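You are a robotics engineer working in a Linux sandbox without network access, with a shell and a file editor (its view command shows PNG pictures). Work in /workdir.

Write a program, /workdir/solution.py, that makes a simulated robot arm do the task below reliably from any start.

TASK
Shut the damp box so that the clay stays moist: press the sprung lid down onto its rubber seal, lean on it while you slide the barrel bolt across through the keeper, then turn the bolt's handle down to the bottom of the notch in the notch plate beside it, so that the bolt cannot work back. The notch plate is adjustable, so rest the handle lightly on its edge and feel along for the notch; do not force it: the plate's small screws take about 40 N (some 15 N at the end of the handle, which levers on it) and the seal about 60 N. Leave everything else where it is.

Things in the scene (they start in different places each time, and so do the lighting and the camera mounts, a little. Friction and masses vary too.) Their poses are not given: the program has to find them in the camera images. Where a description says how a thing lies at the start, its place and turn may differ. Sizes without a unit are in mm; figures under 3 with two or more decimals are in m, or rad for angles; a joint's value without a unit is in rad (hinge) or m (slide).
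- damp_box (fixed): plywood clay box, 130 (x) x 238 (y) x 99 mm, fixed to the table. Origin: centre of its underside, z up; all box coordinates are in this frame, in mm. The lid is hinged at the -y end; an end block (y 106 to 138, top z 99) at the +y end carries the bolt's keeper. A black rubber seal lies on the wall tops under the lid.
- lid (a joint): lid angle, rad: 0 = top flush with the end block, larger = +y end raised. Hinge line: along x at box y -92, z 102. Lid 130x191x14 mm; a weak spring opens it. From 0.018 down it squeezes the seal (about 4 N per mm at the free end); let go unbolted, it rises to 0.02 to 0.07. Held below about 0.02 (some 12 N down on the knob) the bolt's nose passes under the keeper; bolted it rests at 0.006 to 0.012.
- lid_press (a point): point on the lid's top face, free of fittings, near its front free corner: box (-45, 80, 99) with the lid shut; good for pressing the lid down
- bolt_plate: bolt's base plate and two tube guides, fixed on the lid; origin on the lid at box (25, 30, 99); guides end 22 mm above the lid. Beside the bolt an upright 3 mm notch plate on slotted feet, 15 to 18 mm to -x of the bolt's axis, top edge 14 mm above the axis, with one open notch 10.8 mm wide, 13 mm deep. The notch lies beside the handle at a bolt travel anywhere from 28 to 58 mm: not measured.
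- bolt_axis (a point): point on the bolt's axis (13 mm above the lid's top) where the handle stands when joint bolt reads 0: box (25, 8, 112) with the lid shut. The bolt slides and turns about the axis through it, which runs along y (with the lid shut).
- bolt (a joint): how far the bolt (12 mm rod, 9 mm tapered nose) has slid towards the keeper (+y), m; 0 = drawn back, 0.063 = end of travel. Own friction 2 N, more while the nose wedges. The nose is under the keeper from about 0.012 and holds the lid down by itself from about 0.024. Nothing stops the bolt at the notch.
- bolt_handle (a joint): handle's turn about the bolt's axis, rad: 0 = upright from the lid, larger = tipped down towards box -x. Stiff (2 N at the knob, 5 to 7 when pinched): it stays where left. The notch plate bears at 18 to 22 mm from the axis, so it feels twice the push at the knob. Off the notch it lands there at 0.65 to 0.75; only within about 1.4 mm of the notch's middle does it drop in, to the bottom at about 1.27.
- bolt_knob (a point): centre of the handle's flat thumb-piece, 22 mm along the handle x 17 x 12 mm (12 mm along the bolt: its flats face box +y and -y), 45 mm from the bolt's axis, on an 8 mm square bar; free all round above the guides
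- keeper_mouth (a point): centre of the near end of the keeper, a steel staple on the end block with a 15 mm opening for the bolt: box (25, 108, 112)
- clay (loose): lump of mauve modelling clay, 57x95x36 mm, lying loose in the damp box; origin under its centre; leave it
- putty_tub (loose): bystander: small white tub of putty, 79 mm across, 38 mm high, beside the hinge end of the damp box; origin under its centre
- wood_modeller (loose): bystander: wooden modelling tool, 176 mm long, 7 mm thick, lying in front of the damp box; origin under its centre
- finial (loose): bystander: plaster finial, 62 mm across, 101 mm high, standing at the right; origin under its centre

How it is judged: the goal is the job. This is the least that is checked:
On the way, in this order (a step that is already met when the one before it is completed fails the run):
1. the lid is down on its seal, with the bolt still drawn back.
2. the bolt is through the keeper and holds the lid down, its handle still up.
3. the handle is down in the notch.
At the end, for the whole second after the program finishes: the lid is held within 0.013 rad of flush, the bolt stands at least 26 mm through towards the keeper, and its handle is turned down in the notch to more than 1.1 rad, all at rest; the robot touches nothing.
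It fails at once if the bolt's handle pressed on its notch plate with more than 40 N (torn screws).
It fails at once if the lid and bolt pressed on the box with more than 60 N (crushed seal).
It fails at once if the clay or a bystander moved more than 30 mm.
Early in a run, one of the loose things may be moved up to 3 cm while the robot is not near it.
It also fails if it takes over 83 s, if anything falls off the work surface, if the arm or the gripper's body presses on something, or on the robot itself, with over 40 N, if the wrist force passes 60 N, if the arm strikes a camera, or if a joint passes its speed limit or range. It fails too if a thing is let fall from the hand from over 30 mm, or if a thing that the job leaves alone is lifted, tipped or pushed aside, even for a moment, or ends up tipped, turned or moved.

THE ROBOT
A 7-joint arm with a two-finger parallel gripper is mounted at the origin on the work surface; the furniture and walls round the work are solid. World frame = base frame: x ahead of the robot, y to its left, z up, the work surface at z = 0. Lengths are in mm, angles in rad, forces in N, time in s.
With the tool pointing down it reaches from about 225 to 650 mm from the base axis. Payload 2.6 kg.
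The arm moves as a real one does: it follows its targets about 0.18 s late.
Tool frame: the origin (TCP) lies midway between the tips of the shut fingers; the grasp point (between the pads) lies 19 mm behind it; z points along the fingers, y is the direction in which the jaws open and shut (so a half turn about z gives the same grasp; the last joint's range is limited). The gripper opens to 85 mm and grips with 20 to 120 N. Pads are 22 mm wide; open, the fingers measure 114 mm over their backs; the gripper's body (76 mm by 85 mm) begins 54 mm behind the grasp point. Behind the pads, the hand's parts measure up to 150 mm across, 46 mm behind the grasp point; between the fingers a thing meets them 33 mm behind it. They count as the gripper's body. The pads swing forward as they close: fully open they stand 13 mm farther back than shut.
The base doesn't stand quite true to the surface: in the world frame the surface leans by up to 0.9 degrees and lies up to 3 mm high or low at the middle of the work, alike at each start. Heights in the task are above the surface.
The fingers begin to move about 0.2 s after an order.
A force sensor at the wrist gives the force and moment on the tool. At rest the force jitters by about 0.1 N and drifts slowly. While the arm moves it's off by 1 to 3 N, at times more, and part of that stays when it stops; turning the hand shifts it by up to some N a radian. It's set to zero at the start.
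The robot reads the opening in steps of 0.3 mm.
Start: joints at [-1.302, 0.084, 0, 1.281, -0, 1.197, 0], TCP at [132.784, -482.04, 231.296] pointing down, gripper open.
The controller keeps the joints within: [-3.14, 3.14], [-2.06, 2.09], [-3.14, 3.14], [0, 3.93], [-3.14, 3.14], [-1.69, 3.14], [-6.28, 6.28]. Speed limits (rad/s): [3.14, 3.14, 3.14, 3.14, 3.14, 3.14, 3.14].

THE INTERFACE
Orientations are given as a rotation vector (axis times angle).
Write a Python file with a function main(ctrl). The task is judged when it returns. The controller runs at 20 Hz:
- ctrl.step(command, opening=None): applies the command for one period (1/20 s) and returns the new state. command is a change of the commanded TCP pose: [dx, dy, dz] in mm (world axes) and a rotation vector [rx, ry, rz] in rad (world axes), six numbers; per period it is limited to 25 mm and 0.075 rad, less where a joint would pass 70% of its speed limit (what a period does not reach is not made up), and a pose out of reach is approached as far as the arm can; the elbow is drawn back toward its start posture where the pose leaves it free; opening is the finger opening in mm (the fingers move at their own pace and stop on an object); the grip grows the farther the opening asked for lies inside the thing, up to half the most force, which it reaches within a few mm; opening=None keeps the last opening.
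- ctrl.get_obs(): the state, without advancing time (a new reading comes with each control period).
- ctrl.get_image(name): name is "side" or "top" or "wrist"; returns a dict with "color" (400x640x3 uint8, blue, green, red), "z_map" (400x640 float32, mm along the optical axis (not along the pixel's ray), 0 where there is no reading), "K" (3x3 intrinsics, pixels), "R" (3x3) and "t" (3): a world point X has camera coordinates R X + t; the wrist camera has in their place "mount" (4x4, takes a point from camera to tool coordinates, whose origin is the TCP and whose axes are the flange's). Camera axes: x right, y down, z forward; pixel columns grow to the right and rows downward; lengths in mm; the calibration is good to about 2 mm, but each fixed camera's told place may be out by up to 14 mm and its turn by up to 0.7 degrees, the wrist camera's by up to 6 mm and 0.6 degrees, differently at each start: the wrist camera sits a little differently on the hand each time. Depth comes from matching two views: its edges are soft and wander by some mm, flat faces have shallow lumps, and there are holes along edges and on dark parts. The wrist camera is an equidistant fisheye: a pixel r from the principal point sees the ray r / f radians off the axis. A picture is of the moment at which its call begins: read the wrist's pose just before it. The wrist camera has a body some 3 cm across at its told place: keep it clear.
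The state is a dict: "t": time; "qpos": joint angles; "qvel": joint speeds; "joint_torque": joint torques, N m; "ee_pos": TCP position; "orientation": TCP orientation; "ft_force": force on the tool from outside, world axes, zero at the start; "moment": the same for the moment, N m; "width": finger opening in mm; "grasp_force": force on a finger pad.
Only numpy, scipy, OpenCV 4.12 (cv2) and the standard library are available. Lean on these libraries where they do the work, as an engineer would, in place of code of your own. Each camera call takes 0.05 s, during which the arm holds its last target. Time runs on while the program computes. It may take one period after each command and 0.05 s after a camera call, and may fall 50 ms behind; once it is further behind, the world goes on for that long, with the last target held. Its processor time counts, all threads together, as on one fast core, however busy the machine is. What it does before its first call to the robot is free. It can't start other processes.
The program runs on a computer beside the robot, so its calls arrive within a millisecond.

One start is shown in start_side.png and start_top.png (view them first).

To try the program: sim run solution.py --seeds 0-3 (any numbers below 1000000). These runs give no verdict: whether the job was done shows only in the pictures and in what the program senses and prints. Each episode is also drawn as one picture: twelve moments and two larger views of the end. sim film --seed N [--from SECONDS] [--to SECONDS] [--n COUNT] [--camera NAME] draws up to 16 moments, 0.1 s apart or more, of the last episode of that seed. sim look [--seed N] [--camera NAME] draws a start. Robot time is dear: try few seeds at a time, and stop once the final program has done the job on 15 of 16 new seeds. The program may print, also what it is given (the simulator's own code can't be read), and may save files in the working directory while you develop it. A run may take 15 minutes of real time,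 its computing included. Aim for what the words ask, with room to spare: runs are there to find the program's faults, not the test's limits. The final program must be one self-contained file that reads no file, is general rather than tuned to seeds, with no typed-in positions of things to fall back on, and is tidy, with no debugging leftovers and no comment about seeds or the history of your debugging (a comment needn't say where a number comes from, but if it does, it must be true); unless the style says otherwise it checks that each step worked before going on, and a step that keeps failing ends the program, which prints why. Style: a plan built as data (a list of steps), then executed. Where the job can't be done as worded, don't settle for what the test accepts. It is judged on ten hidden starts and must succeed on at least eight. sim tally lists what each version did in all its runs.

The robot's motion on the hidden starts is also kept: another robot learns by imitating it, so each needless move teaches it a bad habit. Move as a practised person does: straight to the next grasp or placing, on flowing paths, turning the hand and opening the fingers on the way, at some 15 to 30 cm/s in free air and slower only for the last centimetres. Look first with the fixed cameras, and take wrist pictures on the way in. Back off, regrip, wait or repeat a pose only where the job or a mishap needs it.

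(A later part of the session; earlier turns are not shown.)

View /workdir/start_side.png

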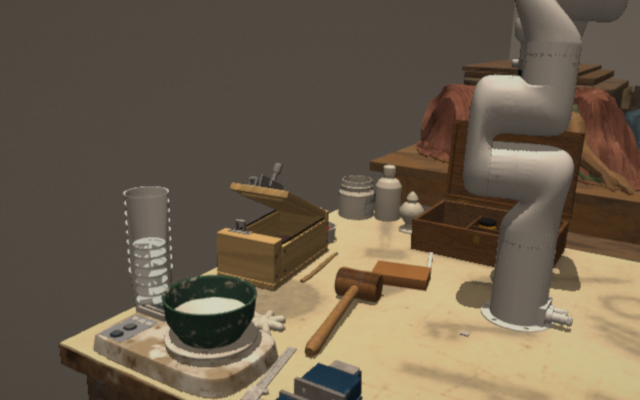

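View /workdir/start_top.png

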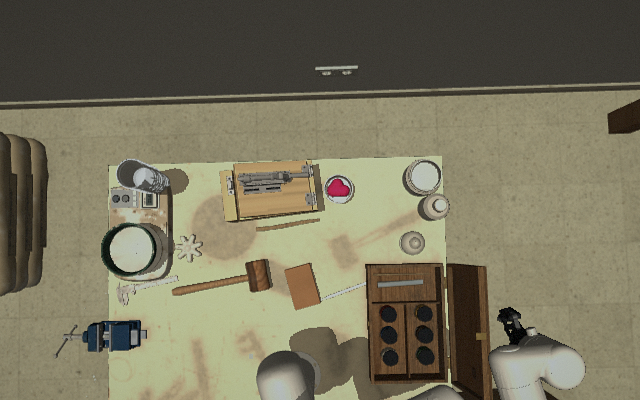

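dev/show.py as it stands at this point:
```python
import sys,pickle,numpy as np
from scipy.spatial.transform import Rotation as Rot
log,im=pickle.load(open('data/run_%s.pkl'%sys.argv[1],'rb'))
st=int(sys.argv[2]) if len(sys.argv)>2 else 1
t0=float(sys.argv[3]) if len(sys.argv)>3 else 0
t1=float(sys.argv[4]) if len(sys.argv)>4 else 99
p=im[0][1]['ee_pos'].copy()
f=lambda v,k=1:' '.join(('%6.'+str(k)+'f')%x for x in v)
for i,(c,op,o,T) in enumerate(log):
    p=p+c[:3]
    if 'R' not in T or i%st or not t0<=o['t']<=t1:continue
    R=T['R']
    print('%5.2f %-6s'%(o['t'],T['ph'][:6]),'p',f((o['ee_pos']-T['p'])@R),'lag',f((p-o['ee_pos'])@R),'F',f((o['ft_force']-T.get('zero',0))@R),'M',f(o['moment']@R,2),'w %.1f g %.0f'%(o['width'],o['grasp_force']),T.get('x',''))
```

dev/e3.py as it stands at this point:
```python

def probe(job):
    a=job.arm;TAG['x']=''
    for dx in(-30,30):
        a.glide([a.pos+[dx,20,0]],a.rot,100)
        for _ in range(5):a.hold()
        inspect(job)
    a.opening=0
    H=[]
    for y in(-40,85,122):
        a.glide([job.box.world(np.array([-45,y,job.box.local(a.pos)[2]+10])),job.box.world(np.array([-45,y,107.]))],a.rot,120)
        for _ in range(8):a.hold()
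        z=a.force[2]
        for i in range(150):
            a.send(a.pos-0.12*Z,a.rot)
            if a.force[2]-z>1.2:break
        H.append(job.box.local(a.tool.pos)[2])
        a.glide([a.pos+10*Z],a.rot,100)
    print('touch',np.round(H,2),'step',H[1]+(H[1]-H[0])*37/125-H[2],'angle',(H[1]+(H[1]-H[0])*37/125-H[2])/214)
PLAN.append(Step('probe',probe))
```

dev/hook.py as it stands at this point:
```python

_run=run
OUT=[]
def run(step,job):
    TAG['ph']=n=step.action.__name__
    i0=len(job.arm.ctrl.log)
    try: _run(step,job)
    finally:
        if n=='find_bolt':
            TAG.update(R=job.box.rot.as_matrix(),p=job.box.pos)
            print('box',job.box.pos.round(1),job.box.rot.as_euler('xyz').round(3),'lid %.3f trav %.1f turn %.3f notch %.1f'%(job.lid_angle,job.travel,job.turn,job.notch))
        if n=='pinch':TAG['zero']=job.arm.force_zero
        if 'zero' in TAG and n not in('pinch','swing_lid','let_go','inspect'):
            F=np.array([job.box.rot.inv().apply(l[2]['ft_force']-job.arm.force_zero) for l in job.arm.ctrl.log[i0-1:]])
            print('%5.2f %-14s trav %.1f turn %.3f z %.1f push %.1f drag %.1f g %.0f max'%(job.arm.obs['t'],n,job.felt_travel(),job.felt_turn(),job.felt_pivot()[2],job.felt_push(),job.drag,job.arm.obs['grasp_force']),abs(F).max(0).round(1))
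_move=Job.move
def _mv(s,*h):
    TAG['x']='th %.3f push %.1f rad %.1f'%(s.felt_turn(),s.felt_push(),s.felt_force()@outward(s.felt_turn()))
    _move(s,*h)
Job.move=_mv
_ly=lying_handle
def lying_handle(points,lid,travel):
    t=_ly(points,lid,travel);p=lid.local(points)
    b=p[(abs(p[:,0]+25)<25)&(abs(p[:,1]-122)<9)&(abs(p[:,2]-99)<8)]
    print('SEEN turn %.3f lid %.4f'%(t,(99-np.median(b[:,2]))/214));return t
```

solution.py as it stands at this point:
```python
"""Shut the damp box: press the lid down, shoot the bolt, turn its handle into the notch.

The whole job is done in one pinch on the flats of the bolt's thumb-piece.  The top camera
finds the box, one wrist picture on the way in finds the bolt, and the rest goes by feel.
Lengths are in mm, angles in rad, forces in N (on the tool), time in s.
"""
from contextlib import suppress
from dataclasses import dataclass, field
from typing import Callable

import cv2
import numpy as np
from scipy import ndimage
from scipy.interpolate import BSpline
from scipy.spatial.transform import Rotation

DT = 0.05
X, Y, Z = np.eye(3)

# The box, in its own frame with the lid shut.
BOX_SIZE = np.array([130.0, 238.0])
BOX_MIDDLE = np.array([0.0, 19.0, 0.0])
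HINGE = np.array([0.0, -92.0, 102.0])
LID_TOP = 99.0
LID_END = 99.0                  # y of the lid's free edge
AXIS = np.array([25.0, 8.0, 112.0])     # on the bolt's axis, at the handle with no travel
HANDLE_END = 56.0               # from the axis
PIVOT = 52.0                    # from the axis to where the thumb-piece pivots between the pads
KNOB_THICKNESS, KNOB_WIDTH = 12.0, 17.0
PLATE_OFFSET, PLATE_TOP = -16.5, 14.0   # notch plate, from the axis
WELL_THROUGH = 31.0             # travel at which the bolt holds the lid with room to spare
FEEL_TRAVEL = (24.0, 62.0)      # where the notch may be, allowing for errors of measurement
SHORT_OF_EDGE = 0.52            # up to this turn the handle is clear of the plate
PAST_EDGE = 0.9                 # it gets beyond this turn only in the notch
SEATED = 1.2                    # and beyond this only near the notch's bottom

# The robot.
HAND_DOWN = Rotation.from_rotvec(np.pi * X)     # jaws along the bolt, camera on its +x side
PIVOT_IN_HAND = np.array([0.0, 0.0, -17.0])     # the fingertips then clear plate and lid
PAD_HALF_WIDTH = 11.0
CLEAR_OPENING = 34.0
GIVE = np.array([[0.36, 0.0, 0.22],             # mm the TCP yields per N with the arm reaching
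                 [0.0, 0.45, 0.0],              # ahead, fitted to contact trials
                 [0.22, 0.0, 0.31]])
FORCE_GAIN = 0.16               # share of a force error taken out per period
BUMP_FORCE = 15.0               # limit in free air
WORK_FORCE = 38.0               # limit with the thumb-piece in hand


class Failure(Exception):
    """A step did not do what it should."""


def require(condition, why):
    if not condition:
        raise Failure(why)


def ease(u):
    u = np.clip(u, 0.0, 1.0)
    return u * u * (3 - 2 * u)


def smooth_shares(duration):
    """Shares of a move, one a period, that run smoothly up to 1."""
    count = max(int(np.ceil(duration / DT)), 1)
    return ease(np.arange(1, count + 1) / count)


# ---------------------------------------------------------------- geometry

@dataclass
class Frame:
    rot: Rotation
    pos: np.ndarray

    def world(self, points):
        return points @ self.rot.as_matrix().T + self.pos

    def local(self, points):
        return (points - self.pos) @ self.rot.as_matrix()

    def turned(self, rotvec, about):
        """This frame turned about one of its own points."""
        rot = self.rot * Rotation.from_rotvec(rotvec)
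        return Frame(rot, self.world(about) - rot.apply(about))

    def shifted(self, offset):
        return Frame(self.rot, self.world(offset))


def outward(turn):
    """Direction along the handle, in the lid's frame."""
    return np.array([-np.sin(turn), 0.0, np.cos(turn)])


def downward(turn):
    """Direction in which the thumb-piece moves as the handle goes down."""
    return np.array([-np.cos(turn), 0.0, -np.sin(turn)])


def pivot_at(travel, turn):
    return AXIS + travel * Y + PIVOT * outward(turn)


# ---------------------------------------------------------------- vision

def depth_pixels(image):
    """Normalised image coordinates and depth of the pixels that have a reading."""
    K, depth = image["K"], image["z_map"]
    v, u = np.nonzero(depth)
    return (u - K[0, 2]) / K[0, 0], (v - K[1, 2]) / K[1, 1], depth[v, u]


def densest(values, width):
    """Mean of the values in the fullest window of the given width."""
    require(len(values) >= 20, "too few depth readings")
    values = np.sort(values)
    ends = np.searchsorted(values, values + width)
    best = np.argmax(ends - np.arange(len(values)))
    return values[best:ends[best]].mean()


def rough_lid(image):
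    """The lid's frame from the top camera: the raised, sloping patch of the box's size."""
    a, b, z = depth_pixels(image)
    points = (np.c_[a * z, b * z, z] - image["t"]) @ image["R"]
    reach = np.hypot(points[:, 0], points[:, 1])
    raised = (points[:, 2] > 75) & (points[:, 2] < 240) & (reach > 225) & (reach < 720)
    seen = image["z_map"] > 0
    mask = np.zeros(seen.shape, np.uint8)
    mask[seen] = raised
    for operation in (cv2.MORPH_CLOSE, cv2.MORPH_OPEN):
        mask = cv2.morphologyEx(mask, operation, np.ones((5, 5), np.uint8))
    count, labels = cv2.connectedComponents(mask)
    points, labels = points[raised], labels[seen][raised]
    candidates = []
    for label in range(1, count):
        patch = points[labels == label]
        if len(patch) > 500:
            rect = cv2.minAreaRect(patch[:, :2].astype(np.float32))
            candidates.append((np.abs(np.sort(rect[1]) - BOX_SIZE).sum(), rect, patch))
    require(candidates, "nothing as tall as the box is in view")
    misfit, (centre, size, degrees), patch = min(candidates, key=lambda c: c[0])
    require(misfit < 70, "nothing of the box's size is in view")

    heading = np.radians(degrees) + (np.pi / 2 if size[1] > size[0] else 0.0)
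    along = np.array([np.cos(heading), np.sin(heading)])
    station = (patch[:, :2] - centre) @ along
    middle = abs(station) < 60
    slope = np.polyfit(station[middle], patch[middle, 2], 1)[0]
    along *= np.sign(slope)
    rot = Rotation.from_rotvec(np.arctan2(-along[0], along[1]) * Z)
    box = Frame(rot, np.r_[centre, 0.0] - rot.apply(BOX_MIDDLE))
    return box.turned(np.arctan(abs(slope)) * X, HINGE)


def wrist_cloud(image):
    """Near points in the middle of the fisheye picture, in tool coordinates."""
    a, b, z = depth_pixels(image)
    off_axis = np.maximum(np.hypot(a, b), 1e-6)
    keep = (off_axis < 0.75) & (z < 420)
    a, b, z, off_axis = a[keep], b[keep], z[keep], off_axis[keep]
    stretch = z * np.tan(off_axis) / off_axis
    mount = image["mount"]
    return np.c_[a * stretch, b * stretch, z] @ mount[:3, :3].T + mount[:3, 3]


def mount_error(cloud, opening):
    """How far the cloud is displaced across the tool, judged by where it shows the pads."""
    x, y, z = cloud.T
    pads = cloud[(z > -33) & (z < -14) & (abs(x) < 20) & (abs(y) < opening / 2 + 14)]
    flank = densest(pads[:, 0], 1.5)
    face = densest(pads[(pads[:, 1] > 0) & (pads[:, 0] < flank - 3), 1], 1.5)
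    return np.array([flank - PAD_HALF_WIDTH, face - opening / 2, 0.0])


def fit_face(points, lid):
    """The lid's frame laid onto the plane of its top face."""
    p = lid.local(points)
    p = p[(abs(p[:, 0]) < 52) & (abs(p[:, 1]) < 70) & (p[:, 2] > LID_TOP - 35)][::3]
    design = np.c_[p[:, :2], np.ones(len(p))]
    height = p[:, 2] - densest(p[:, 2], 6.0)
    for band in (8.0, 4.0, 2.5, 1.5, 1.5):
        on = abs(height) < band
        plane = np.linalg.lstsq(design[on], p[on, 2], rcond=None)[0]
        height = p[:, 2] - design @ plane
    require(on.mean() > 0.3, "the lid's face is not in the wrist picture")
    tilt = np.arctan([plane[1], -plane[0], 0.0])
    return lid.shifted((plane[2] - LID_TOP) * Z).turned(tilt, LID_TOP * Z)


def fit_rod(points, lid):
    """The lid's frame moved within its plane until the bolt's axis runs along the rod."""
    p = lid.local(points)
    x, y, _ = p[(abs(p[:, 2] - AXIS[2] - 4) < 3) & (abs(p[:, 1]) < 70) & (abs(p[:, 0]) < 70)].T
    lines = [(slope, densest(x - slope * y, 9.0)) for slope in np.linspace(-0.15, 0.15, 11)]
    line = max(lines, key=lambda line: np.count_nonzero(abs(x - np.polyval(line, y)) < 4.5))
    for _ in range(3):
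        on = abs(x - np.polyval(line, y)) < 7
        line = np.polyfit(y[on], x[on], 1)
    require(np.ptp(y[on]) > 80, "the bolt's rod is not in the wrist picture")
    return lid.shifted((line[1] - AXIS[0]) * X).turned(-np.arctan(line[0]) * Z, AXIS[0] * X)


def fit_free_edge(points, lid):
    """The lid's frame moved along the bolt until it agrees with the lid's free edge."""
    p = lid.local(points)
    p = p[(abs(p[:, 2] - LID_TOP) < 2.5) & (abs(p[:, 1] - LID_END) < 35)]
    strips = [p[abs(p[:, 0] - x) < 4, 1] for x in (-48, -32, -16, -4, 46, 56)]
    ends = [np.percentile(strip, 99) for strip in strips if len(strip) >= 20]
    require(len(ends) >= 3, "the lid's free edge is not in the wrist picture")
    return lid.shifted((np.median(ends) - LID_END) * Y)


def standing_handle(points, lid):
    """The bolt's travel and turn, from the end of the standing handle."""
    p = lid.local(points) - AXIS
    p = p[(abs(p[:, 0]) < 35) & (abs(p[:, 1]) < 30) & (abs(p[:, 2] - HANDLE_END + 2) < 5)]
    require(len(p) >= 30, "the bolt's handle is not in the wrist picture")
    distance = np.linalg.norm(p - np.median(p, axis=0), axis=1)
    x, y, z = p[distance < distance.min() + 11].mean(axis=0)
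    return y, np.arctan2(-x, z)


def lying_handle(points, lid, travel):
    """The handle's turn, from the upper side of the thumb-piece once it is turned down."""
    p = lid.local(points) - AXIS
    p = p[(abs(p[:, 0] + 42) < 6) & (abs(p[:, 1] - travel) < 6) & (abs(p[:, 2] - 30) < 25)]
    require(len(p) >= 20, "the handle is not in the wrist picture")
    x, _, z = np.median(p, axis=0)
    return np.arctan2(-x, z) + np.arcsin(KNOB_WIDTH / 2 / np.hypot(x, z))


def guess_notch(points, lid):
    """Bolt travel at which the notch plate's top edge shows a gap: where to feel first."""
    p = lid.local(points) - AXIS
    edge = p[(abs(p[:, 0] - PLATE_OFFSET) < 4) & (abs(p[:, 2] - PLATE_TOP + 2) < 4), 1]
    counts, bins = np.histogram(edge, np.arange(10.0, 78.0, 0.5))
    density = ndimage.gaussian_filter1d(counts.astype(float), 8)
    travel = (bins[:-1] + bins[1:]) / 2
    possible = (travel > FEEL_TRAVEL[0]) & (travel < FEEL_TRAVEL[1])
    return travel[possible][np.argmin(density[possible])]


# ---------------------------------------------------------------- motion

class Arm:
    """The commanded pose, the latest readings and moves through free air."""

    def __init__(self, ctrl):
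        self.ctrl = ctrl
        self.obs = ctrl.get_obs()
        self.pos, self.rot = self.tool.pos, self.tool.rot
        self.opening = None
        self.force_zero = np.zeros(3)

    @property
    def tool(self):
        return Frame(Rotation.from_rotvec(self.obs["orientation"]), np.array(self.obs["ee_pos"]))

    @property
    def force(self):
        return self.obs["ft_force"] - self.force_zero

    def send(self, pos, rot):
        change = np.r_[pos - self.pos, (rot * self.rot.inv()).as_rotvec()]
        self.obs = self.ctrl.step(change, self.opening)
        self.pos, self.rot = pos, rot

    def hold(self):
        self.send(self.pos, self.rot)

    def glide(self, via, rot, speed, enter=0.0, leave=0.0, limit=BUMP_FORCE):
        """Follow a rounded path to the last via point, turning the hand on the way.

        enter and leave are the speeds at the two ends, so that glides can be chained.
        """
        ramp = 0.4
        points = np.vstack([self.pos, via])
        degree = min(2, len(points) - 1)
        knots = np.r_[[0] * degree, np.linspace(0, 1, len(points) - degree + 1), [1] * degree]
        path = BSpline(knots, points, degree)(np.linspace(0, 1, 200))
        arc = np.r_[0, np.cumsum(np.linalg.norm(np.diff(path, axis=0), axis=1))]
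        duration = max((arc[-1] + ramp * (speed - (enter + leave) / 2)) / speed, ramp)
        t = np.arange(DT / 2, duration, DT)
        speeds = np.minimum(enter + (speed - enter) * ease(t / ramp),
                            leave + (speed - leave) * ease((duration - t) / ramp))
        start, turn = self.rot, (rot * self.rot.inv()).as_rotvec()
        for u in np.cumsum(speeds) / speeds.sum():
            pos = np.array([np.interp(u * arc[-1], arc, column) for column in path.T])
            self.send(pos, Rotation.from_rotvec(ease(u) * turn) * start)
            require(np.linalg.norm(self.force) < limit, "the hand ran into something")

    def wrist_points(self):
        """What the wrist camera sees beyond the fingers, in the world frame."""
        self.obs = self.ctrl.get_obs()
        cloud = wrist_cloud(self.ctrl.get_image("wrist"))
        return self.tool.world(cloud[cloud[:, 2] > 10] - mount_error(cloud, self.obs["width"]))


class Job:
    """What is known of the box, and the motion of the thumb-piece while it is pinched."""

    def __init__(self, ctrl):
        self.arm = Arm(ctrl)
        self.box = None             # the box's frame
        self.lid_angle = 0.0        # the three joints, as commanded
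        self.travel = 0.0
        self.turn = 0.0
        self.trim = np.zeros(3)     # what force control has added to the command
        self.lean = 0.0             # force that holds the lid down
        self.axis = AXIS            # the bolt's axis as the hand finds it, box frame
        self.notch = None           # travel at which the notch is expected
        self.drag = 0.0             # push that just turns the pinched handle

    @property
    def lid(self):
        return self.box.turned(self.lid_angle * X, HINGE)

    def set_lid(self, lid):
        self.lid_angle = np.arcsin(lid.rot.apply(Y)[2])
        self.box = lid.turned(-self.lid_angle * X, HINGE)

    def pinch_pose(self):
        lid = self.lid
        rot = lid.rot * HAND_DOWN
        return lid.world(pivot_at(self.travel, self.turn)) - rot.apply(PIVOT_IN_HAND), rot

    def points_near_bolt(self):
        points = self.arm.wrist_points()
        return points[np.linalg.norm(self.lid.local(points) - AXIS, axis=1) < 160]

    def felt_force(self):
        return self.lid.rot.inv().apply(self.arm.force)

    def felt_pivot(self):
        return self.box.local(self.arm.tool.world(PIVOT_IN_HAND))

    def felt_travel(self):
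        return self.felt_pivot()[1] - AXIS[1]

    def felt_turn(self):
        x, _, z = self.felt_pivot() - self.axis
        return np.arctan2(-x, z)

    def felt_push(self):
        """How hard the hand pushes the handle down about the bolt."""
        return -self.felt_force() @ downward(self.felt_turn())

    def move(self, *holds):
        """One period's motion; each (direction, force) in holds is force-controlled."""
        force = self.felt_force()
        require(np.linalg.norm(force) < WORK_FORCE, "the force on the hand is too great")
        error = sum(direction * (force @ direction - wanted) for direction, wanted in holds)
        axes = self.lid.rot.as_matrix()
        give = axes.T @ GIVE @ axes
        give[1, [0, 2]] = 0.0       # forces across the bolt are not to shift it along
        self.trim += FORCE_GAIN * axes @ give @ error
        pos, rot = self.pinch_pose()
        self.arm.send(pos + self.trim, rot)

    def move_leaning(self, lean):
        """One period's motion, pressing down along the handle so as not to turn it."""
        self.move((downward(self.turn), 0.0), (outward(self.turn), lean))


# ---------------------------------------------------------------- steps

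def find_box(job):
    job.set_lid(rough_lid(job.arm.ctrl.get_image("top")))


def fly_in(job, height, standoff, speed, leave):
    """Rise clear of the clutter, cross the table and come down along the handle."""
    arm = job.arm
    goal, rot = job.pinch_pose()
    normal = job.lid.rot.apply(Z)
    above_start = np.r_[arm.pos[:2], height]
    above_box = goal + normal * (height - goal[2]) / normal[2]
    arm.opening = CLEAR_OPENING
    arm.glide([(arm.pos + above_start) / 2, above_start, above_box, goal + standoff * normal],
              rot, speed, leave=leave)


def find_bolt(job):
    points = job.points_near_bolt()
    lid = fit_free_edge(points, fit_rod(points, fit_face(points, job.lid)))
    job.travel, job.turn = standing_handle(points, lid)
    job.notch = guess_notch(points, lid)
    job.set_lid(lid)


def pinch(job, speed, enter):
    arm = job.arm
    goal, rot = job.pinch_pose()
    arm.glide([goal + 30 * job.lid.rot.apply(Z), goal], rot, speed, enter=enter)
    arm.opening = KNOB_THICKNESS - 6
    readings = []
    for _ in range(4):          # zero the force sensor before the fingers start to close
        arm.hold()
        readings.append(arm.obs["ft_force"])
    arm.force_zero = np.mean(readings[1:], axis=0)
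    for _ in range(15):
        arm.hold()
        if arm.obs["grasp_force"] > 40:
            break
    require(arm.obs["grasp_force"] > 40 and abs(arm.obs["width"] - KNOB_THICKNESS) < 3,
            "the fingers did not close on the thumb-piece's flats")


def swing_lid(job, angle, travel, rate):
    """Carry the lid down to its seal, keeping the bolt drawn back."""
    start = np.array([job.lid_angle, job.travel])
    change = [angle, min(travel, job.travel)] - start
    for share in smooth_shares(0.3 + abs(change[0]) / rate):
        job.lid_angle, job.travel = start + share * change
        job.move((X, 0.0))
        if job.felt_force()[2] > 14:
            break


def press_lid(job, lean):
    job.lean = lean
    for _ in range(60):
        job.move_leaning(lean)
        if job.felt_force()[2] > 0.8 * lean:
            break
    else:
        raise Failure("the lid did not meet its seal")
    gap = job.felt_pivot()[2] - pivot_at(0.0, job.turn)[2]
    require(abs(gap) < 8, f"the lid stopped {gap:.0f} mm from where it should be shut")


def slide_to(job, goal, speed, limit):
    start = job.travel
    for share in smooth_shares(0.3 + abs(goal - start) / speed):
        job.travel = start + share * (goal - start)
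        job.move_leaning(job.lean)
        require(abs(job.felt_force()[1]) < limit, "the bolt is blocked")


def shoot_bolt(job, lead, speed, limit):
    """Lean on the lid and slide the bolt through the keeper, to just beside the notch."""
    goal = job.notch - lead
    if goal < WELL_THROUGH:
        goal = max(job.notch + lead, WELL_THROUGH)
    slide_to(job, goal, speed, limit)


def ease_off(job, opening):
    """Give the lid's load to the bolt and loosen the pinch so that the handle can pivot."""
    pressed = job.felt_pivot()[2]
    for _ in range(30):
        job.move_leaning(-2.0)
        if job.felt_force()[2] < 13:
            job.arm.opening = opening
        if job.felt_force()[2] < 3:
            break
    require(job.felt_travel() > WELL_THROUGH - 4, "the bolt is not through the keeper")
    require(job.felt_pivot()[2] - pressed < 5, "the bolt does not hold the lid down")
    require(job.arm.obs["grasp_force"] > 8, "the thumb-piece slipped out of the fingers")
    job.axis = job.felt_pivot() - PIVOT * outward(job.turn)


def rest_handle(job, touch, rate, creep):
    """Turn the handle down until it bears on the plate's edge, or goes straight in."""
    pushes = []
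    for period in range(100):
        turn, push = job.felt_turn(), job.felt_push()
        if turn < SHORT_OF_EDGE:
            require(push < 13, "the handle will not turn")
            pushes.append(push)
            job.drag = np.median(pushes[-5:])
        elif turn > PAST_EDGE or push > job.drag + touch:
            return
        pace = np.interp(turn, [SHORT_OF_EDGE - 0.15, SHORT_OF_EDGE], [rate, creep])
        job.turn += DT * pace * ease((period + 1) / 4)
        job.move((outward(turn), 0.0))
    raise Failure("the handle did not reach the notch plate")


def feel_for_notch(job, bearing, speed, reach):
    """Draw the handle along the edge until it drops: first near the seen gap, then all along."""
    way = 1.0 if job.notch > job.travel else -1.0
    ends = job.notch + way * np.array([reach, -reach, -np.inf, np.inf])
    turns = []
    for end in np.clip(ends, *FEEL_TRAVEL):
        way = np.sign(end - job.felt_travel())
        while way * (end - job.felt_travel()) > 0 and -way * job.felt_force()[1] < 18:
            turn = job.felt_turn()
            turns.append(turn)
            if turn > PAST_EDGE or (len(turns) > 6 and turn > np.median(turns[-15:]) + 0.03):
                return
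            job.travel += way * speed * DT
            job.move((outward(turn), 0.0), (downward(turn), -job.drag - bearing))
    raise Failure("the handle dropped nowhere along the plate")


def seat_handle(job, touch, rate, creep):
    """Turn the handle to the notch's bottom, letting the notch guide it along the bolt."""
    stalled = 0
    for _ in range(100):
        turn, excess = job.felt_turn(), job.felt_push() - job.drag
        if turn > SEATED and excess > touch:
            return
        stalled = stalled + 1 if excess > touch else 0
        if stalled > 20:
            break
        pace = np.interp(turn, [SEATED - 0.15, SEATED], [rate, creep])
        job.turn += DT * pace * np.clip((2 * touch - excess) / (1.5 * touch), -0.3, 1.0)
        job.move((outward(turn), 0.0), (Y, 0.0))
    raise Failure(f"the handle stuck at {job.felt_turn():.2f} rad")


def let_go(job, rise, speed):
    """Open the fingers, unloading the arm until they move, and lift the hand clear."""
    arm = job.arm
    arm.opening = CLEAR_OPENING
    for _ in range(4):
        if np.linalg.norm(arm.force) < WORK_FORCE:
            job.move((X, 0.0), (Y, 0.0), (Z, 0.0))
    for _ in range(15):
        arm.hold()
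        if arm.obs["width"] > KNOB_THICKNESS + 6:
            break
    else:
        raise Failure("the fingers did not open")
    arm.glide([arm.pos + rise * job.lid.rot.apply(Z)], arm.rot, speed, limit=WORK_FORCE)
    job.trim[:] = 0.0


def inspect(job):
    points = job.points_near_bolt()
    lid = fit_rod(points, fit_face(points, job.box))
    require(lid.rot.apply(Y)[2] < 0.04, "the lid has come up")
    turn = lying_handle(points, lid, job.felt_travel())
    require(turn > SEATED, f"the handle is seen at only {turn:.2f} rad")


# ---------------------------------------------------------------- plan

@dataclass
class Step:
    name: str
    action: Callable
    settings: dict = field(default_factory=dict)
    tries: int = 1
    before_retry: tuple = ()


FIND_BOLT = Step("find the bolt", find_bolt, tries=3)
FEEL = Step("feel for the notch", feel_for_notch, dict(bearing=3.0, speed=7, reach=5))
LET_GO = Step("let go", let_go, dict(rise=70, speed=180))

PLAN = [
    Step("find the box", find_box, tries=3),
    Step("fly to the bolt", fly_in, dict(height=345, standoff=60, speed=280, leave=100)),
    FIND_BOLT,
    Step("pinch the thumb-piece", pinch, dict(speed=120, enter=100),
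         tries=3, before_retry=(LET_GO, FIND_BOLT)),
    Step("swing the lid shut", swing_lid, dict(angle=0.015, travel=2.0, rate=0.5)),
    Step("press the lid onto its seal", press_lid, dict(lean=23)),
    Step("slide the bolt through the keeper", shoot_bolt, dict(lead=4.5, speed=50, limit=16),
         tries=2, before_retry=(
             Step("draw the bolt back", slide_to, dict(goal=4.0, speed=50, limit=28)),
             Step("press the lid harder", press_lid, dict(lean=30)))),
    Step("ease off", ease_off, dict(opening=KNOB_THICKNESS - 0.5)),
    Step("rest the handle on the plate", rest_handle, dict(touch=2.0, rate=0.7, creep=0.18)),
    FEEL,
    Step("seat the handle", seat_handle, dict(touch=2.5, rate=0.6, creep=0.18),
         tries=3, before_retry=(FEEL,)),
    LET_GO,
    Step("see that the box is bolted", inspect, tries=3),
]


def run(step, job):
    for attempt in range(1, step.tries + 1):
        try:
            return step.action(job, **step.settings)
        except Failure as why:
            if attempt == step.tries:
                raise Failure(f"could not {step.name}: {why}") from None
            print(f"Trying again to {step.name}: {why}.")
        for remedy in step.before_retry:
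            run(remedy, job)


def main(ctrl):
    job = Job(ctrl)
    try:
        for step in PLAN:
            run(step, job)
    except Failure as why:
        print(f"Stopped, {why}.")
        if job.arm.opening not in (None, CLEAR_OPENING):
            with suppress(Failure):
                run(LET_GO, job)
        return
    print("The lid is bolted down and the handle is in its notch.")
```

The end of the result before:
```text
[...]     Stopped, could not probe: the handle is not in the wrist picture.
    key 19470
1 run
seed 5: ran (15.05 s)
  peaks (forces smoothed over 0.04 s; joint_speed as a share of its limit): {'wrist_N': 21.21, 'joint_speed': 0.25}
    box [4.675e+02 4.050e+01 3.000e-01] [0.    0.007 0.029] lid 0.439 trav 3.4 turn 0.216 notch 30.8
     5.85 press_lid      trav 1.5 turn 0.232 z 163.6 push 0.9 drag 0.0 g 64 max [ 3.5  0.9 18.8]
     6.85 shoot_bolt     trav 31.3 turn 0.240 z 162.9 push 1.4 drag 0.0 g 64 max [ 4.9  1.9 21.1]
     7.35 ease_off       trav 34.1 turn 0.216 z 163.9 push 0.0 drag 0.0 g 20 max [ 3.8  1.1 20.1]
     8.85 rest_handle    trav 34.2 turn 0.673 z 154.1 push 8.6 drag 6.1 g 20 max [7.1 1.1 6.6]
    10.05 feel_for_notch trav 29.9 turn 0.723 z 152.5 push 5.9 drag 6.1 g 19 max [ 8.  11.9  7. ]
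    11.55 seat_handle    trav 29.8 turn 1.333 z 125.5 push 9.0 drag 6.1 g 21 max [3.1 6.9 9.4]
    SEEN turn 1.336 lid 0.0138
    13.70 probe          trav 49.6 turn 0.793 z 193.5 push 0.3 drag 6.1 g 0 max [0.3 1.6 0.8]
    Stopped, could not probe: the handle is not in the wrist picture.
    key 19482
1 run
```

```bash
cd /workdir; sed -i 's/a.pos+\[dx,20,0\]/a.pos+job.box.rot.apply([dx,0,12])/' dev/e3.py
cat solution.py dev/e3.py dev/hook.py dev/rec.py > dev/t.py; for s in 9 5; do sim run dev/t.py --seeds $s | grep -e seed -e SEEN -e touch -e Stop; done
```

```text
seed 9: ran (33.75 s)
    SEEN turn 1.337 lid 0.0211
    SEEN turn 1.342 lid 0.0202
    SEEN turn 1.347 lid 0.0206
    touch [ 99.18 100.72  97.52] step 3.6530095703049454 angle 0.01707013817899507
seed 9 drawn, picture: /workdir/pics/film_31_9.png
seed 5: ran (31.1 s)
    SEEN turn 1.336 lid 0.0138
    SEEN turn 1.331 lid 0.0137
    SEEN turn 1.339 lid 0.0139
    touch [100.89 101.32  99.51] step 1.9386936598595241 angle 0.00905931616756787
seed 5 drawn, picture: /workdir/pics/film_32_5.png
```

```bash
cd /workdir; cat > dev/e4.py <<'E'

def step_seen(job):
    p=job.box.local(job.arm.wrist_points());q=p[(p[:,0]>46)&(p[:,0]<60)&(abs(p[:,2]-99)<10)]
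    return np.median(q[abs(q[:,1]-88)<6,2])-np.median(q[abs(q[:,1]-117)<6,2])
def scan(job):
    job.lean=0
    for t in(32,40,48,52,55,57,59,61,63,57,50,40):
        slide_to(job,t,30,25)
        for _ in range(14):job.move_leaning(0)
        print('trav %.1f z %.2f step %.2f'%(job.felt_travel(),job.felt_pivot()[2],step_seen(job)),job.felt_force().round(1))
PLAN=PLAN[:6]+[Step('s',slide_to,dict(goal=32,speed=50,limit=16)),Step('scan',scan)]
E
cat solution.py dev/e4.py > dev/t2.py; for s in 9 5; do sim run dev/t2.py --seeds $s ; done
```

```text
seed 9: ran (23.1 s)
  peaks (forces smoothed over 0.04 s; joint_speed as a share of its limit): {'wrist_N': 27.73, 'joint_speed': 0.25}
  printed:
    trav 30.6 z 163.13 step 1.74 [ 0.  -1.5  0.6]
    trav 36.7 z 163.21 step 1.71 [ 0.  -6.   0.1]
    trav 44.6 z 163.24 step 1.72 [ 0.  -6.2 -0. ]
    trav 48.5 z 163.26 step 1.70 [ 0.1 -6.4 -0.1]
    trav 51.6 z 163.27 step 1.86 [-0.  -6.2 -0.1]
    trav 53.8 z 163.29 step 1.84 [ 0.  -5.7 -0.1]
    trav 56.0 z 163.35 step 1.62 [ 0.  -5.2  0. ]
    trav 58.2 z 163.57 step 1.97 [-0.  -4.8  0.2]
    trav 61.4 z 164.40 step 2.75 [-0.2 -2.2  0.4]
    trav 58.3 z 164.63 step 3.15 [0.  4.8 0. ]
    trav 56.8 z 164.63 step 3.22 [-0.1 17.6 -0. ]
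    Stopped, could not scan: the bolt is blocked.
seed 9 drawn, picture: /workdir/pics/film_33_9.png
1 run
seed 5: ran (22.7 s)
  peaks (forces smoothed over 0.04 s; joint_speed as a share of its limit): {'wrist_N': 26.06, 'joint_speed': 0.25}
  printed:
    trav 30.9 z 164.11 step 1.81 [ 0.2 -0.2  0.2]
    trav 36.9 z 164.19 step 1.81 [-0.1 -5.3  0. ]
    trav 44.8 z 164.22 step 1.82 [ 0.1 -5.5 -0.1]
    trav 48.7 z 164.23 step 1.99 [ 0.2 -5.8  0. ]
    trav 51.8 z 164.24 step 1.85 [ 0.1 -5.6 -0. ]
    trav 54.1 z 164.25 step 1.81 [ 0. -5.  0.]
    trav 56.1 z 164.31 step 1.75 [-0.1 -4.7  0. ]
    trav 59.6 z 165.29 step 2.89 [-0.9 -1.2  1.2]
    trav 61.5 z 165.55 step 3.02 [-0.3 -1.1  0.3]
    trav 58.3 z 165.74 step 3.38 [0.  6.1 0. ]
    trav 56.8 z 165.74 step 3.57 [ 0.  20.3 -0.1]
    Stopped, could not scan: the bolt is blocked.
seed 5 drawn, picture: /workdir/pics/film_34_5.png
1 run
```

```bash
cd /workdir; python3 - <<'E'
s=open('solution.py').read()
def rep(a,b):
    global s
    assert s.count(a)==1,a
    s=s.replace(a,b)
def between(a,b,new):
    global s
    i=s.index(a);j=s.index(b,i) if b else len(s)
    s=s[:i]+new+s[j:]
rep("FEEL_TRAVEL = (24.0, 62.0)      # where the notch may be, allowing for errors of measurement\n",
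"""FAR_THROUGH = 54.5              # some 3 mm beyond this travel the keeper lets the lid rise
FEEL_TRAVEL = (24.0, 61.0)      # where the notch may be, allowing for errors of measurement
""")
rep("CLEAR_OPENING = 34.0\n","""CLEAR_OPENING = 34.0
FIRM_PINCH = KNOB_THICKNESS - 6.0       # opening that grips with 60 N
LIGHT_PINCH = KNOB_THICKNESS - 0.5      # from there, about 20 N: the thumb-piece can pivot
""")
rep("arm.opening = KNOB_THICKNESS - 6","arm.opening = FIRM_PINCH")
rep("def ease_off(job, opening):","def ease_off(job):")
rep("job.arm.opening = opening","job.arm.opening = LIGHT_PINCH")
rep("ease_off, dict(opening=KNOB_THICKNESS - 0.5))","ease_off)")
rep("    goal = job.notch - lead\n","    goal = min(job.notch - lead, FAR_THROUGH)\n")
rep("""pinched handle

""","""pinched handle
        self.pull = 0.0             # force that keeps the handle on the notch's near side

""")
between("def seat_handle","def let_go",'''def turn_down(job, until, touch, rate, creep):
    """Turn the handle in the notch, which guides it along the bolt, up to a turn or the bottom."""
    stalled = 0
    for _ in range(100):
        turn, excess = job.felt_turn(), job.felt_push() - job.drag
        if turn > until or (turn > SEATED and excess > touch):
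            return
        stalled = stalled + 1 if excess > touch else 0
        if stalled > 20:
            break
        pace = np.interp(turn, [SEATED - 0.15, SEATED], [rate, creep])
        job.turn += DT * pace * np.clip((2 * touch - excess) / (1.5 * touch), -0.3, 1.0)
        job.move((outward(turn), 0.0), (Y, job.pull))
    raise Failure(f"the handle stuck at {job.felt_turn():.2f} rad")


def draw_to_near_side(job, lean, pull):
    """In a far notch, lean on the lid again and draw the bolt back within the notch's play."""
    if job.felt_travel() < FAR_THROUGH:
        return
    along, across = outward(job.felt_turn()), downward(job.felt_turn())
    job.arm.opening = FIRM_PINCH
    settled = 0
    for _ in range(60):
        gripped = job.arm.obs["grasp_force"] > 40
        job.move((along, lean if gripped else 0.0), (across, 0.0), (Y, pull))
        force = job.felt_force()
        settled += force @ along > 0.8 * lean and force[1] > 0.8 * pull
        if settled > 3:
            break
    else:
        raise Failure("the bolt did not come to rest under the lean")
    job.pull = pull / 2
    for _ in range(30):
        job.move((along, -2.0), (across, 0.0), (Y, job.pull))
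        if job.felt_force() @ along < 13:
            job.arm.opening = LIGHT_PINCH
        if job.arm.obs["grasp_force"] < 40:
            return
    raise Failure("the pinch did not loosen")


''')
rep('''def guess_notch''','''def lid_rise(points, lid):
    """The lid's angle, from the step between its free end and the end block."""
    x, y, z = lid.local(points).T
    bare = (abs(x) < 58) & (abs(x - AXIS[0] + 5) > 30) & (abs(z - LID_TOP) < 12)
    lid_end, block = z[bare & (abs(y - LID_END + 12) < 6)], z[bare & (abs(y - LID_END - 17) < 6)]
    require(min(len(lid_end), len(block)) >= 20, "the end block is not in the wrist picture")
    return (np.median(lid_end) - np.median(block)) / (LID_END + 17 - HINGE[1])


def guess_notch''')
rep('''    require(lid.rot.apply(Y)[2] < 0.04, "the lid has come up")
''','''    rise = lid_rise(points, lid)
    require(rise < 0.013, f"the lid is seen {rise:.3f} rad open")
''')
rep('''    Step("seat the handle", seat_handle, dict(touch=2.5, rate=0.6, creep=0.18),
         tries=3, before_retry=(FEEL,)),
''','''    Step("turn the handle into the notch", turn_down, dict(until=PAST_EDGE, **GENTLY),
         tries=3, before_retry=(FEEL,)),
    Step("keep the bolt from going too far", draw_to_near_side, dict(lean=25, pull=7)),
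    Step("seat the handle", turn_down, dict(until=1.55, **GENTLY), tries=2),
''')
rep('''LET_GO = Step("let go", let_go, dict(rise=70, speed=180))
''','''LET_GO = Step("let go", let_go, dict(rise=70, speed=180))
GENTLY = dict(touch=2.5, rate=0.6, creep=0.18)
''')
rep("dict(until=PAST_EDGE, **GENTLY)","dict(until=0.83, **GENTLY)")
open('solution.py','w').write(s)
s=open('dev/hook.py').read()
s=s[:s.index('_ly=')]+'''_ly=lying_handle
def lying_handle(*a):
    t=_ly(*a);print('SEEN turn %.3f'%t);return t
_lr=lid_rise
def lid_rise(*a):
    t=_lr(*a);print('SEEN lid %.4f'%t);return t
'''
open('dev/hook.py','w').write(s)
E
cat solution.py dev/hook.py dev/rec.py > dev/t.py; for s in 9 1; do sim run dev/t.py --seeds $s | grep -v -e drawn -e printed; done;  python3 dev/show.py 19470 2 10.3 15 | cut -c1-170
```

```text
seed 9: ran (16.5 s)
  peaks (forces smoothed over 0.04 s; joint_speed as a share of its limit): {'wrist_N': 24.78, 'joint_speed': 0.25}
    box [494.7  66.6   1.9] [0.    0.007 0.112] lid 0.368 trav 5.9 turn 0.266 notch 58.2
     6.15 press_lid      trav 2.2 turn 0.281 z 162.6 push 0.8 drag 0.0 g 64 max [ 4.5  2.1 18.6]
     7.50 shoot_bolt     trav 50.0 turn 0.286 z 161.6 push 1.2 drag 0.0 g 64 max [ 5.4  2.8 20.8]
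     8.10 ease_off       trav 52.5 turn 0.266 z 163.0 push -0.6 drag 0.0 g 18 max [ 4.4  2.2 19.7]
     9.55 rest_handle    trav 52.6 turn 0.675 z 154.0 push 7.6 drag 5.3 g 19 max [6.  1.8 5.9]
    10.65 feel_for_notch trav 58.4 turn 0.723 z 152.5 push 5.2 drag 5.3 g 19 max [6.4 8.5 6.6]
    11.00 turn_down      trav 59.2 turn 0.836 z 148.4 push 6.5 drag 5.3 g 19 max [3.3 3.8 7.1]
    12.85 draw_to_near_side trav 55.7 turn 0.896 z 145.9 push 1.0 drag 5.3 g 20 max [17.9  6.4 16. ]
    14.05 turn_down      trav 56.0 turn 1.329 z 125.4 push 7.9 drag 5.3 g 21 max [2.4 4.7 9.7]
    SEEN lid 0.0105
    SEEN turn 1.331
    The lid is bolted down and the handle is in its notch.
    key 19470
1 run
seed 1: ran (16.6 s)
  peaks (forces smoothed over 0.04 s; joint_speed as a share of its limit): {'wrist_N': 25.29, 'joint_speed': 0.25}
    box [481.4  -4.    3.7] [ 0.    -0.009 -0.127] lid 0.489 trav 2.0 turn 0.125 notch 56.8
     5.85 press_lid      trav 1.4 turn 0.164 z 163.6 push 1.4 drag 0.0 g 64 max [ 1.7  1.6 18.6]
     7.20 shoot_bolt     trav 49.2 turn 0.174 z 162.5 push 2.2 drag 0.0 g 64 max [ 2.5  2.7 21.4]
     7.80 ease_off       trav 51.4 turn 0.125 z 163.9 push -0.6 drag 0.0 g 18 max [ 2.4  1.5 20.1]
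     9.60 rest_handle    trav 51.4 turn 0.703 z 152.7 push 7.3 drag 5.0 g 19 max [5.5 1.  6.5]
    10.60 feel_for_notch trav 56.4 turn 0.755 z 151.1 push 5.2 drag 5.0 g 18 max [5.7 7.4 7.1]
    10.90 turn_down      trav 57.7 turn 0.845 z 147.8 push 6.1 drag 5.0 g 19 max [3.6 2.6 7.6]
    12.80 draw_to_near_side trav 54.2 turn 0.904 z 145.4 push 0.9 drag 5.0 g 19 max [18.8  6.6 16.6]
    14.15 turn_down      trav 54.5 turn 1.362 z 123.4 push 7.5 drag 5.0 g 21 max [2.8 5.5 9.3]
    SEEN lid 0.0116
    SEEN turn 1.337
    The lid is bolted down and the handle is in its notch.
    key 18995
1 run
10.35 feel_f p   -8.9   62.8  136.5 lag   -3.4    4.2   -2.9 F    5.8   -7.3    5.2 M  -1.36  -1.17  -0.06 w 11.7 g 19 th 0.691 push 8.1 rad 0.5
10.45 feel_f p   -9.3   63.9  136.2 lag   -3.1    3.8   -2.7 F    3.6   -4.1    3.3 M  -0.84  -0.85  -0.05 w 11.7 g 19 th 0.693 push 7.4 rad -0.1
10.55 feel_f p  -10.0   65.5  135.7 lag   -2.9    2.9   -2.6 F    3.7   -3.2    4.3 M  -0.70  -0.82  -0.06 w 11.7 g 19 th 0.710 push 5.0 rad 0.7
10.65 feel_f p  -10.3   66.7  135.5 lag   -2.9    2.5   -2.6 F    3.3   -3.0    4.1 M  -0.63  -0.76  -0.07 w 11.7 g 19 th 0.719 push 5.5 rad 1.0
10.75 turn_d p  -10.8   67.6  135.2 lag   -4.7    1.2   -4.6 F    2.6   -3.8    5.6 M  -0.79  -0.66  -0.09 w 11.7 g 19 th 0.727 push 5.2 rad 2.2
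10.85 turn_d p  -11.9   67.6  134.2 lag   -5.6    0.7   -5.9 F    2.7   -3.5    7.0 M  -0.68  -0.57  -0.06 w 11.7 g 19 th 0.745 push 6.1 rad 2.8
10.95 turn_d p  -13.7   67.5  132.4 lag   -5.7    0.4   -6.3 F    2.2   -2.8    7.1 M  -0.54  -0.53  -0.06 w 11.7 g 19 th 0.784 push 6.7 rad 3.1
11.05 draw_t p  -15.7   67.4  130.3 lag   -4.3   -0.4   -5.0 F    1.4   -1.3    6.8 M  -0.39  -0.49  -0.04 w 11.7 g 19 th 0.836 push 6.5 rad 3.4
11.15 draw_t p  -17.2   67.3  128.6 lag   -2.2   -1.3   -2.5 F    1.6    0.0    5.8 M  -0.10  -0.52  -0.04 w 11.7 g 19 th 0.890 push 6.3 rad 2.9
11.25 draw_t p  -17.4   67.0  128.5 lag   -1.4   -2.0   -1.6 F    1.2    2.3    5.5 M   0.27  -0.50  -0.05 w 10.7 g 59 th 0.913 push 5.9 rad 1.9
11.35 draw_t p  -17.4   66.8  128.6 lag   -0.0   -2.4   -1.5 F    0.0    3.7    4.6 M   0.52  -0.34  -0.02 w 10.7 g 59 th 0.910 push 4.3 rad 2.2
11.45 draw_t p  -17.1   66.5  128.7 lag    1.0   -2.6   -1.5 F   -4.1    4.5    7.4 M   0.68   0.38  -0.04 w 10.7 g 59 th 0.906 push 3.4 rad 4.8
11.55 draw_t p  -16.9   66.4  128.8 lag    1.6   -2.8   -1.5 F   -9.0    4.7   10.5 M   0.75   1.19  -0.05 w 10.7 g 60 th 0.901 push 3.0 rad 11.1
11.65 draw_t p  -16.7   65.9  128.7 lag    1.9   -2.6   -1.4 F  -12.1    2.4   11.1 M   0.31   1.69  -0.06 w 10.7 g 60 th 0.897 push 2.0 rad 15.9
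11.75 draw_t p  -16.5   65.1  128.6 lag    2.1   -2.4   -1.3 F  -14.8    2.2   13.5 M   0.20   2.19  -0.07 w 10.7 g 60 th 0.897 push 1.2 rad 18.4
11.85 draw_t p  -16.4   64.5  128.5 lag    2.1   -2.5   -1.3 F  -16.5    2.1   14.6 M   0.19   2.43  -0.09 w 10.7 g 60 th 0.896 push 1.1 rad 21.2
11.95 draw_t p  -16.3   64.2  128.5 lag    2.0   -2.8   -1.4 F  -17.2    3.7   15.0 M   0.47   2.57  -0.05 w 10.7 g 60 th 0.896 push 0.9 rad 22.7
12.05 draw_t p  -16.3   64.1  128.5 lag    2.0   -3.1   -1.4 F  -17.8    4.8   15.3 M   0.68   2.64  -0.06 w 10.7 g 60 th 0.895 push 1.0 rad 23.2
12.15 draw_t p  -16.3   64.0  128.5 lag    2.0   -3.2   -1.5 F  -17.9    5.8   15.4 M   0.81   2.67  -0.06 w 10.7 g 60 th 0.895 push 0.9 rad 23.5
12.25 draw_t p  -16.3   63.9  128.5 lag    2.0   -3.3   -1.6 F  -17.9    6.1   15.7 M   0.88   2.68  -0.08 w 10.7 g 60 th 0.895 push 0.9 rad 23.7
12.35 draw_t p  -16.3   63.9  128.5 lag    1.5   -3.1   -1.4 F  -17.8    6.4   16.0 M   0.92   2.68  -0.08 w 10.7 g 60 th 0.895 push 1.1 rad 23.8
12.45 draw_t p  -16.4   63.9  128.5 lag    0.6   -2.7   -1.1 F  -15.2    6.3   13.5 M   0.87   2.27  -0.08 w 10.7 g 60 th 0.896 push 1.2 rad 22.7
12.55 draw_t p  -16.5   64.0  128.6 lag   -0.0   -2.3   -0.9 F  -10.7    5.4   10.6 M   0.78   1.57  -0.08 w 10.7 g 60 th 0.896 push 0.9 rad 16.9
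12.65 draw_t p  -16.7   64.0  128.8 lag   -0.4   -2.1   -0.8 F   -6.0    5.2    6.6 M   0.72   0.89  -0.06 w 10.7 g 59 th 0.895 push 1.4 rad 11.6
12.75 draw_t p  -16.7   64.0  128.9 lag   -0.6   -1.8   -0.7 F   -2.3    4.8    3.7 M   0.68   0.32  -0.06 w 10.7 g 59 th 0.895 push 1.5 rad 6.2
12.85 draw_t p  -16.8   64.0  128.9 lag   -0.5   -1.7   -0.5 F    0.3    4.7    1.1 M   0.66  -0.08  -0.08 w 11.7 g 20 th 0.895 push 1.2 rad 2.6
12.95 turn_d p  -16.9   64.0  128.9 lag   -2.1   -1.5   -3.1 F    0.9    4.4    1.5 M   0.59  -0.19  -0.08 w 11.7 g 19 th 0.896 push 1.1 rad -0.3
13.05 turn_d p  -17.2   64.1  128.3 lag   -3.3   -1.4   -5.2 F   -0.7    3.5    7.4 M   0.42  -0.08  -0.07 w 11.7 g 19 th 0.903 push 3.6 rad 2.5
13.15 turn_d p  -17.9   64.1  127.1 lag   -4.2   -1.4   -6.9 F   -2.1    3.0    9.6 M   0.38   0.03  -0.03 w 11.7 g 20 th 0.919 push 6.3 rad 6.8
13.25 turn_d p  -19.3   64.2  124.8 lag   -4.3   -1.5   -7.4 F   -2.0    2.5    9.0 M   0.36   0.06  -0.06 w 11.7 g 20 th 0.960 push 6.5 rad 7.5
13.35 turn_d p  -20.9   64.2  121.9 lag   -4.0   -1.5   -7.5 F   -2.0    3.0    8.4 M   0.36   0.05  -0.04 w 11.7 g 20 th 1.019 push 6.7 rad 6.5
13.45 turn_d p  -22.4   64.2  118.9 lag   -3.7   -1.6   -7.4 F   -1.9    3.5    8.1 M   0.42   0.04  -0.05 w 11.7 g 20 th 1.082 push 6.2 rad 5.7
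13.55 turn_d p  -23.8   64.2  115.9 lag   -3.1   -1.5   -6.4 F   -1.5    3.7    7.7 M   0.41  -0.01  -0.04 w 11.7 g 21 th 1.146 push 6.1 rad 4.6
13.65 turn_d p  -24.8   64.2  113.4 lag   -2.6   -1.5   -5.0 F   -0.8    3.5    7.0 M   0.42  -0.08  -0.04 w 11.7 g 21 th 1.205 push 6.2 rad 3.6
13.75 turn_d p  -25.4   64.3  111.6 lag   -2.4   -1.5   -4.3 F   -0.4    3.4    6.5 M   0.40  -0.15  -0.04 w 11.7 g 21 th 1.249 push 6.1 rad 2.6
13.85 turn_d p  -25.8   64.3  110.3 lag   -2.3   -1.5   -4.0 F   -0.0    3.4    6.3 M   0.44  -0.22  -0.04 w 11.7 g 21 th 1.278 push 6.1 rad 2.1
13.95 turn_d p  -26.2   64.3  109.3 lag   -2.2   -1.5   -4.0 F   -0.4    3.3    7.2 M   0.38  -0.22  -0.05 w 11.7 g 21 th 1.301 push 6.1 rad 1.8
14.05 turn_d p  -26.4   64.3  108.4 lag   -2.3   -1.5   -4.0 F   -0.8    3.4    8.4 M   0.42  -0.12  -0.05 w 11.7 g 21 th 1.321 push 7.2 rad 2.4
14.15 let_go p  -26.6   64.4  107.7 lag   -1.6   -1.0   -2.5 F   -1.2    2.9    8.9 M   0.32  -0.06  -0.07 w 11.7 g 21 th 1.337 push 8.5 rad 3.3
14.25 let_go p  -26.6   64.4  107.7 lag   -1.1   -0.7   -1.7 F   -1.9    2.1    8.5 M   0.20   0.03  -0.05 w 11.7 g 21 th 1.344 push 8.9 rad 4.0
14.35 let_go p  -27.6   63.9  106.4 lag   -0.1   -0.2   -0.4 F    0.1   -0.0   -0.4 M  -0.03  -0.02  -0.00 w 24.9 g 0 th 1.344 push 8.9 rad 4.0
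14.45 let_go p  -27.7   63.7  106.0 lag    0.0   -0.0    0.9 F    0.1   -0.2   -0.0 M  -0.03  -0.01  -0.00 w 34.0 g 0 th 1.344 push 8.9 rad 4.0
14.55 let_go p  -27.8   63.7  106.5 lag    0.1   -0.1    6.2 F    0.3    0.0   -0.2 M  -0.02  -0.01  -0.01 w 34.0 g 0 th 1.344 push 8.9 rad 4.0
14.65 let_go p  -28.1   63.6  109.6 lag    0.4   -0.2   15.3 F   -0.0   -0.1   -0.4 M  -0.03  -0.02  -0.01 w 34.0 g 0 th 1.344 push 8.9 rad 4.0
14.75 let_go p  -28.2   63.5  117.8 lag    0.5   -0.3   24.2 F   -0.1   -0.3   -0.8 M  -0.02  -0.02   0.00 w 34.0 g 0 th 1.344 push 8.9 rad 4.0
14.85 let_go p  -28.0   63.3  131.2 lag    0.3   -0.4   27.5 F    0.3   -0.4    0.6 M  -0.03  -0.03  -0.01 w 34.0 g 0 th 1.344 push 8.9 rad 4.0
14.95 let_go p  -27.6   63.1  147.1 lag   -0.1   -0.4   23.1 F    0.5    0.1   -0.1 M  -0.03  -0.03  -0.01 w 34.0 g 0 th 1.344 push 8.9 rad 4.0
```

```bash
cd /workdir; python3 - <<'E'
s=open('solution.py').read()
def rep(a,b):
    global s
    assert s.count(a)==1,a
    s=s.replace(a,b)
rep("        settled += force @ along > 0.8 * lean and force[1] > 0.8 * pull\n        if settled > 3:",
"        settled = settled + 1 if force @ along > 0.85 * lean and force[1] > 0.7 * pull else 0\n        if settled > 3:")
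rep('''only {turn:.2f} rad")
''','''only {turn:.2f} rad")
    print(f"Bolted: lid {rise:.3f} rad from flush, bolt {job.felt_travel():.0f} mm through, "
          f"handle down at {turn:.2f} rad.")
''')
rep('''        return
    print("The lid is bolted down and the handle is in its notch.")
''','')
open('solution.py','w').write(s)
E
cat > dev/e5.py <<'E'

_n=[0]
def bad_find(job):
    find_bolt(job);job.notch=job.notch+14 if job.notch<42 else job.notch-14
    _n[0]+=1
    if _n[0]==1: job.box=job.box.shifted(np.array([-27.,0,0]))
bad_find.__name__='find_bolt'
FIND_BOLT.action=lambda job,f=find_bolt:bad_find(job)
FIND_BOLT.action.__name__='find_bolt'
def weak(job): job.lean=3.0
PLAN[5]=Step('weak',weak);PLAN[4].settings['angle']=0.05
E
cat solution.py dev/e5.py dev/hook.py dev/rec.py > dev/t.py; sim run dev/t.py --seeds 6-7 | grep -v -e printed
```

```text
seed 6: ran (23.8 s)
  peaks (forces smoothed over 0.04 s; joint_speed as a share of its limit): {'wrist_N': 27.02, 'joint_speed': 0.25}
    box [466.7  11.1   6.9] [0.    0.013 0.13 ] lid 0.459 trav 1.1 turn 0.038 notch 28.2
    Trying again to pinch the thumb-piece: the fingers did not close on the thumb-piece's flats.
    box [496.5  14.2   6.3] [ 0.    -0.008  0.133] lid 0.463 trav 2.0 turn 0.020 notch 29.8
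     8.30 weak           trav -2.7 turn 0.033 z 172.8 push -1.1 drag 0.0 g 62 max [1.3 0.2 6. ]
    Trying again to slide the bolt through the keeper: the bolt is blocked.
     9.75 slide_to       trav 4.6 turn 0.037 z 170.2 push -1.5 drag 0.0 g 62 max [ 1.6 25.2  5.3]
    10.60 press_lid      trav 1.8 turn 0.084 z 164.7 push 4.4 drag 0.0 g 64 max [ 4.9  1.8 24.2]
    11.55 shoot_bolt     trav 27.7 turn 0.088 z 164.0 push 4.2 drag 0.0 g 65 max [ 4.9 25.2 26.7]
    12.15 ease_off       trav 30.7 turn 0.020 z 165.5 push 0.1 drag 0.0 g 21 max [ 1.9  2.5 25.8]
    14.00 rest_handle    trav 31.1 turn 0.687 z 154.4 push 6.8 drag 4.6 g 21 max [5.1 2.7 5.4]
    19.65 feel_for_notch trav 43.2 turn 0.743 z 152.7 push 4.5 drag 4.6 g 21 max [ 6.4 11.6  6.2]
    19.95 turn_down      trav 44.0 turn 0.835 z 149.3 push 4.4 drag 4.6 g 21 max [2.6 5.4 5.2]
    19.95 draw_to_near_side trav 44.0 turn 0.835 z 149.3 push 4.4 drag 4.6 g 21 max [0.6 3.4 5.2]
    21.35 turn_down      trav 43.9 turn 1.371 z 124.4 push 7.6 drag 4.6 g 21 max [1.6 3.4 8. ]
    SEEN lid 0.0099
    SEEN turn 1.331
    Bolted: lid 0.010 rad from flush, bolt 41 mm through, handle down at 1.33 rad.
    key 19760
seed 7: ran (24.3 s)
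  peaks (forces smoothed over 0.04 s; joint_speed as a share of its limit): {'wrist_N': 27.83, 'joint_speed': 0.25}
    box [460.8  95.5   4.1] [0.    0.013 0.102] lid 0.352 trav 2.2 turn 0.159 notch 42.8
    Trying again to pinch the thumb-piece: the fingers did not close on the thumb-piece's flats.
    box [490.4  98.8   3.9] [ 0.    -0.006  0.098] lid 0.354 trav 2.1 turn 0.141 notch 43.2
     8.40 weak           trav -3.0 turn 0.132 z 172.5 push -0.1 drag 0.0 g 62 max [1.  0.1 6.3]
    Trying again to slide the bolt through the keeper: the bolt is blocked.
     9.85 slide_to       trav 4.7 turn 0.141 z 169.8 push 1.6 drag 0.0 g 61 max [ 3.1 24.8  4.5]
    10.85 press_lid      trav 2.5 turn 0.186 z 163.8 push 3.1 drag 0.0 g 65 max [ 3.2  2.3 24.9]
    11.85 shoot_bolt     trav 33.1 turn 0.187 z 163.2 push 3.9 drag 0.0 g 65 max [ 3.6 24.8 27.5]
    12.45 ease_off       trav 36.0 turn 0.141 z 164.5 push 0.4 drag 0.0 g 23 max [ 1.6  1.8 24.8]
    14.05 rest_handle    trav 36.5 turn 0.672 z 154.3 push 7.8 drag 5.0 g 23 max [6.4 2.  5.9]
    20.35 feel_for_notch trav 30.1 turn 0.729 z 152.4 push 4.4 drag 5.0 g 22 max [ 7.5 13.1  6.9]
    20.70 turn_down      trav 29.5 turn 0.857 z 147.6 push 4.5 drag 5.0 g 23 max [0.9 6.3 6.8]
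    20.70 draw_to_near_side trav 29.5 turn 0.857 z 147.6 push 4.5 drag 5.0 g 23 max [0.5 2.1 6.6]
    21.85 turn_down      trav 30.3 turn 1.335 z 125.5 push 7.6 drag 5.0 g 23 max [0.8 2.1 7.9]
    SEEN lid 0.0104
    SEEN turn 1.337
    Bolted: lid 0.010 rad from flush, bolt 27 mm through, handle down at 1.34 rad.
    key 19444
seed 6 drawn, picture: /workdir/pics/film_38_6.png
seed 7 drawn, picture: /workdir/pics/film_38_7.png
2 run
```

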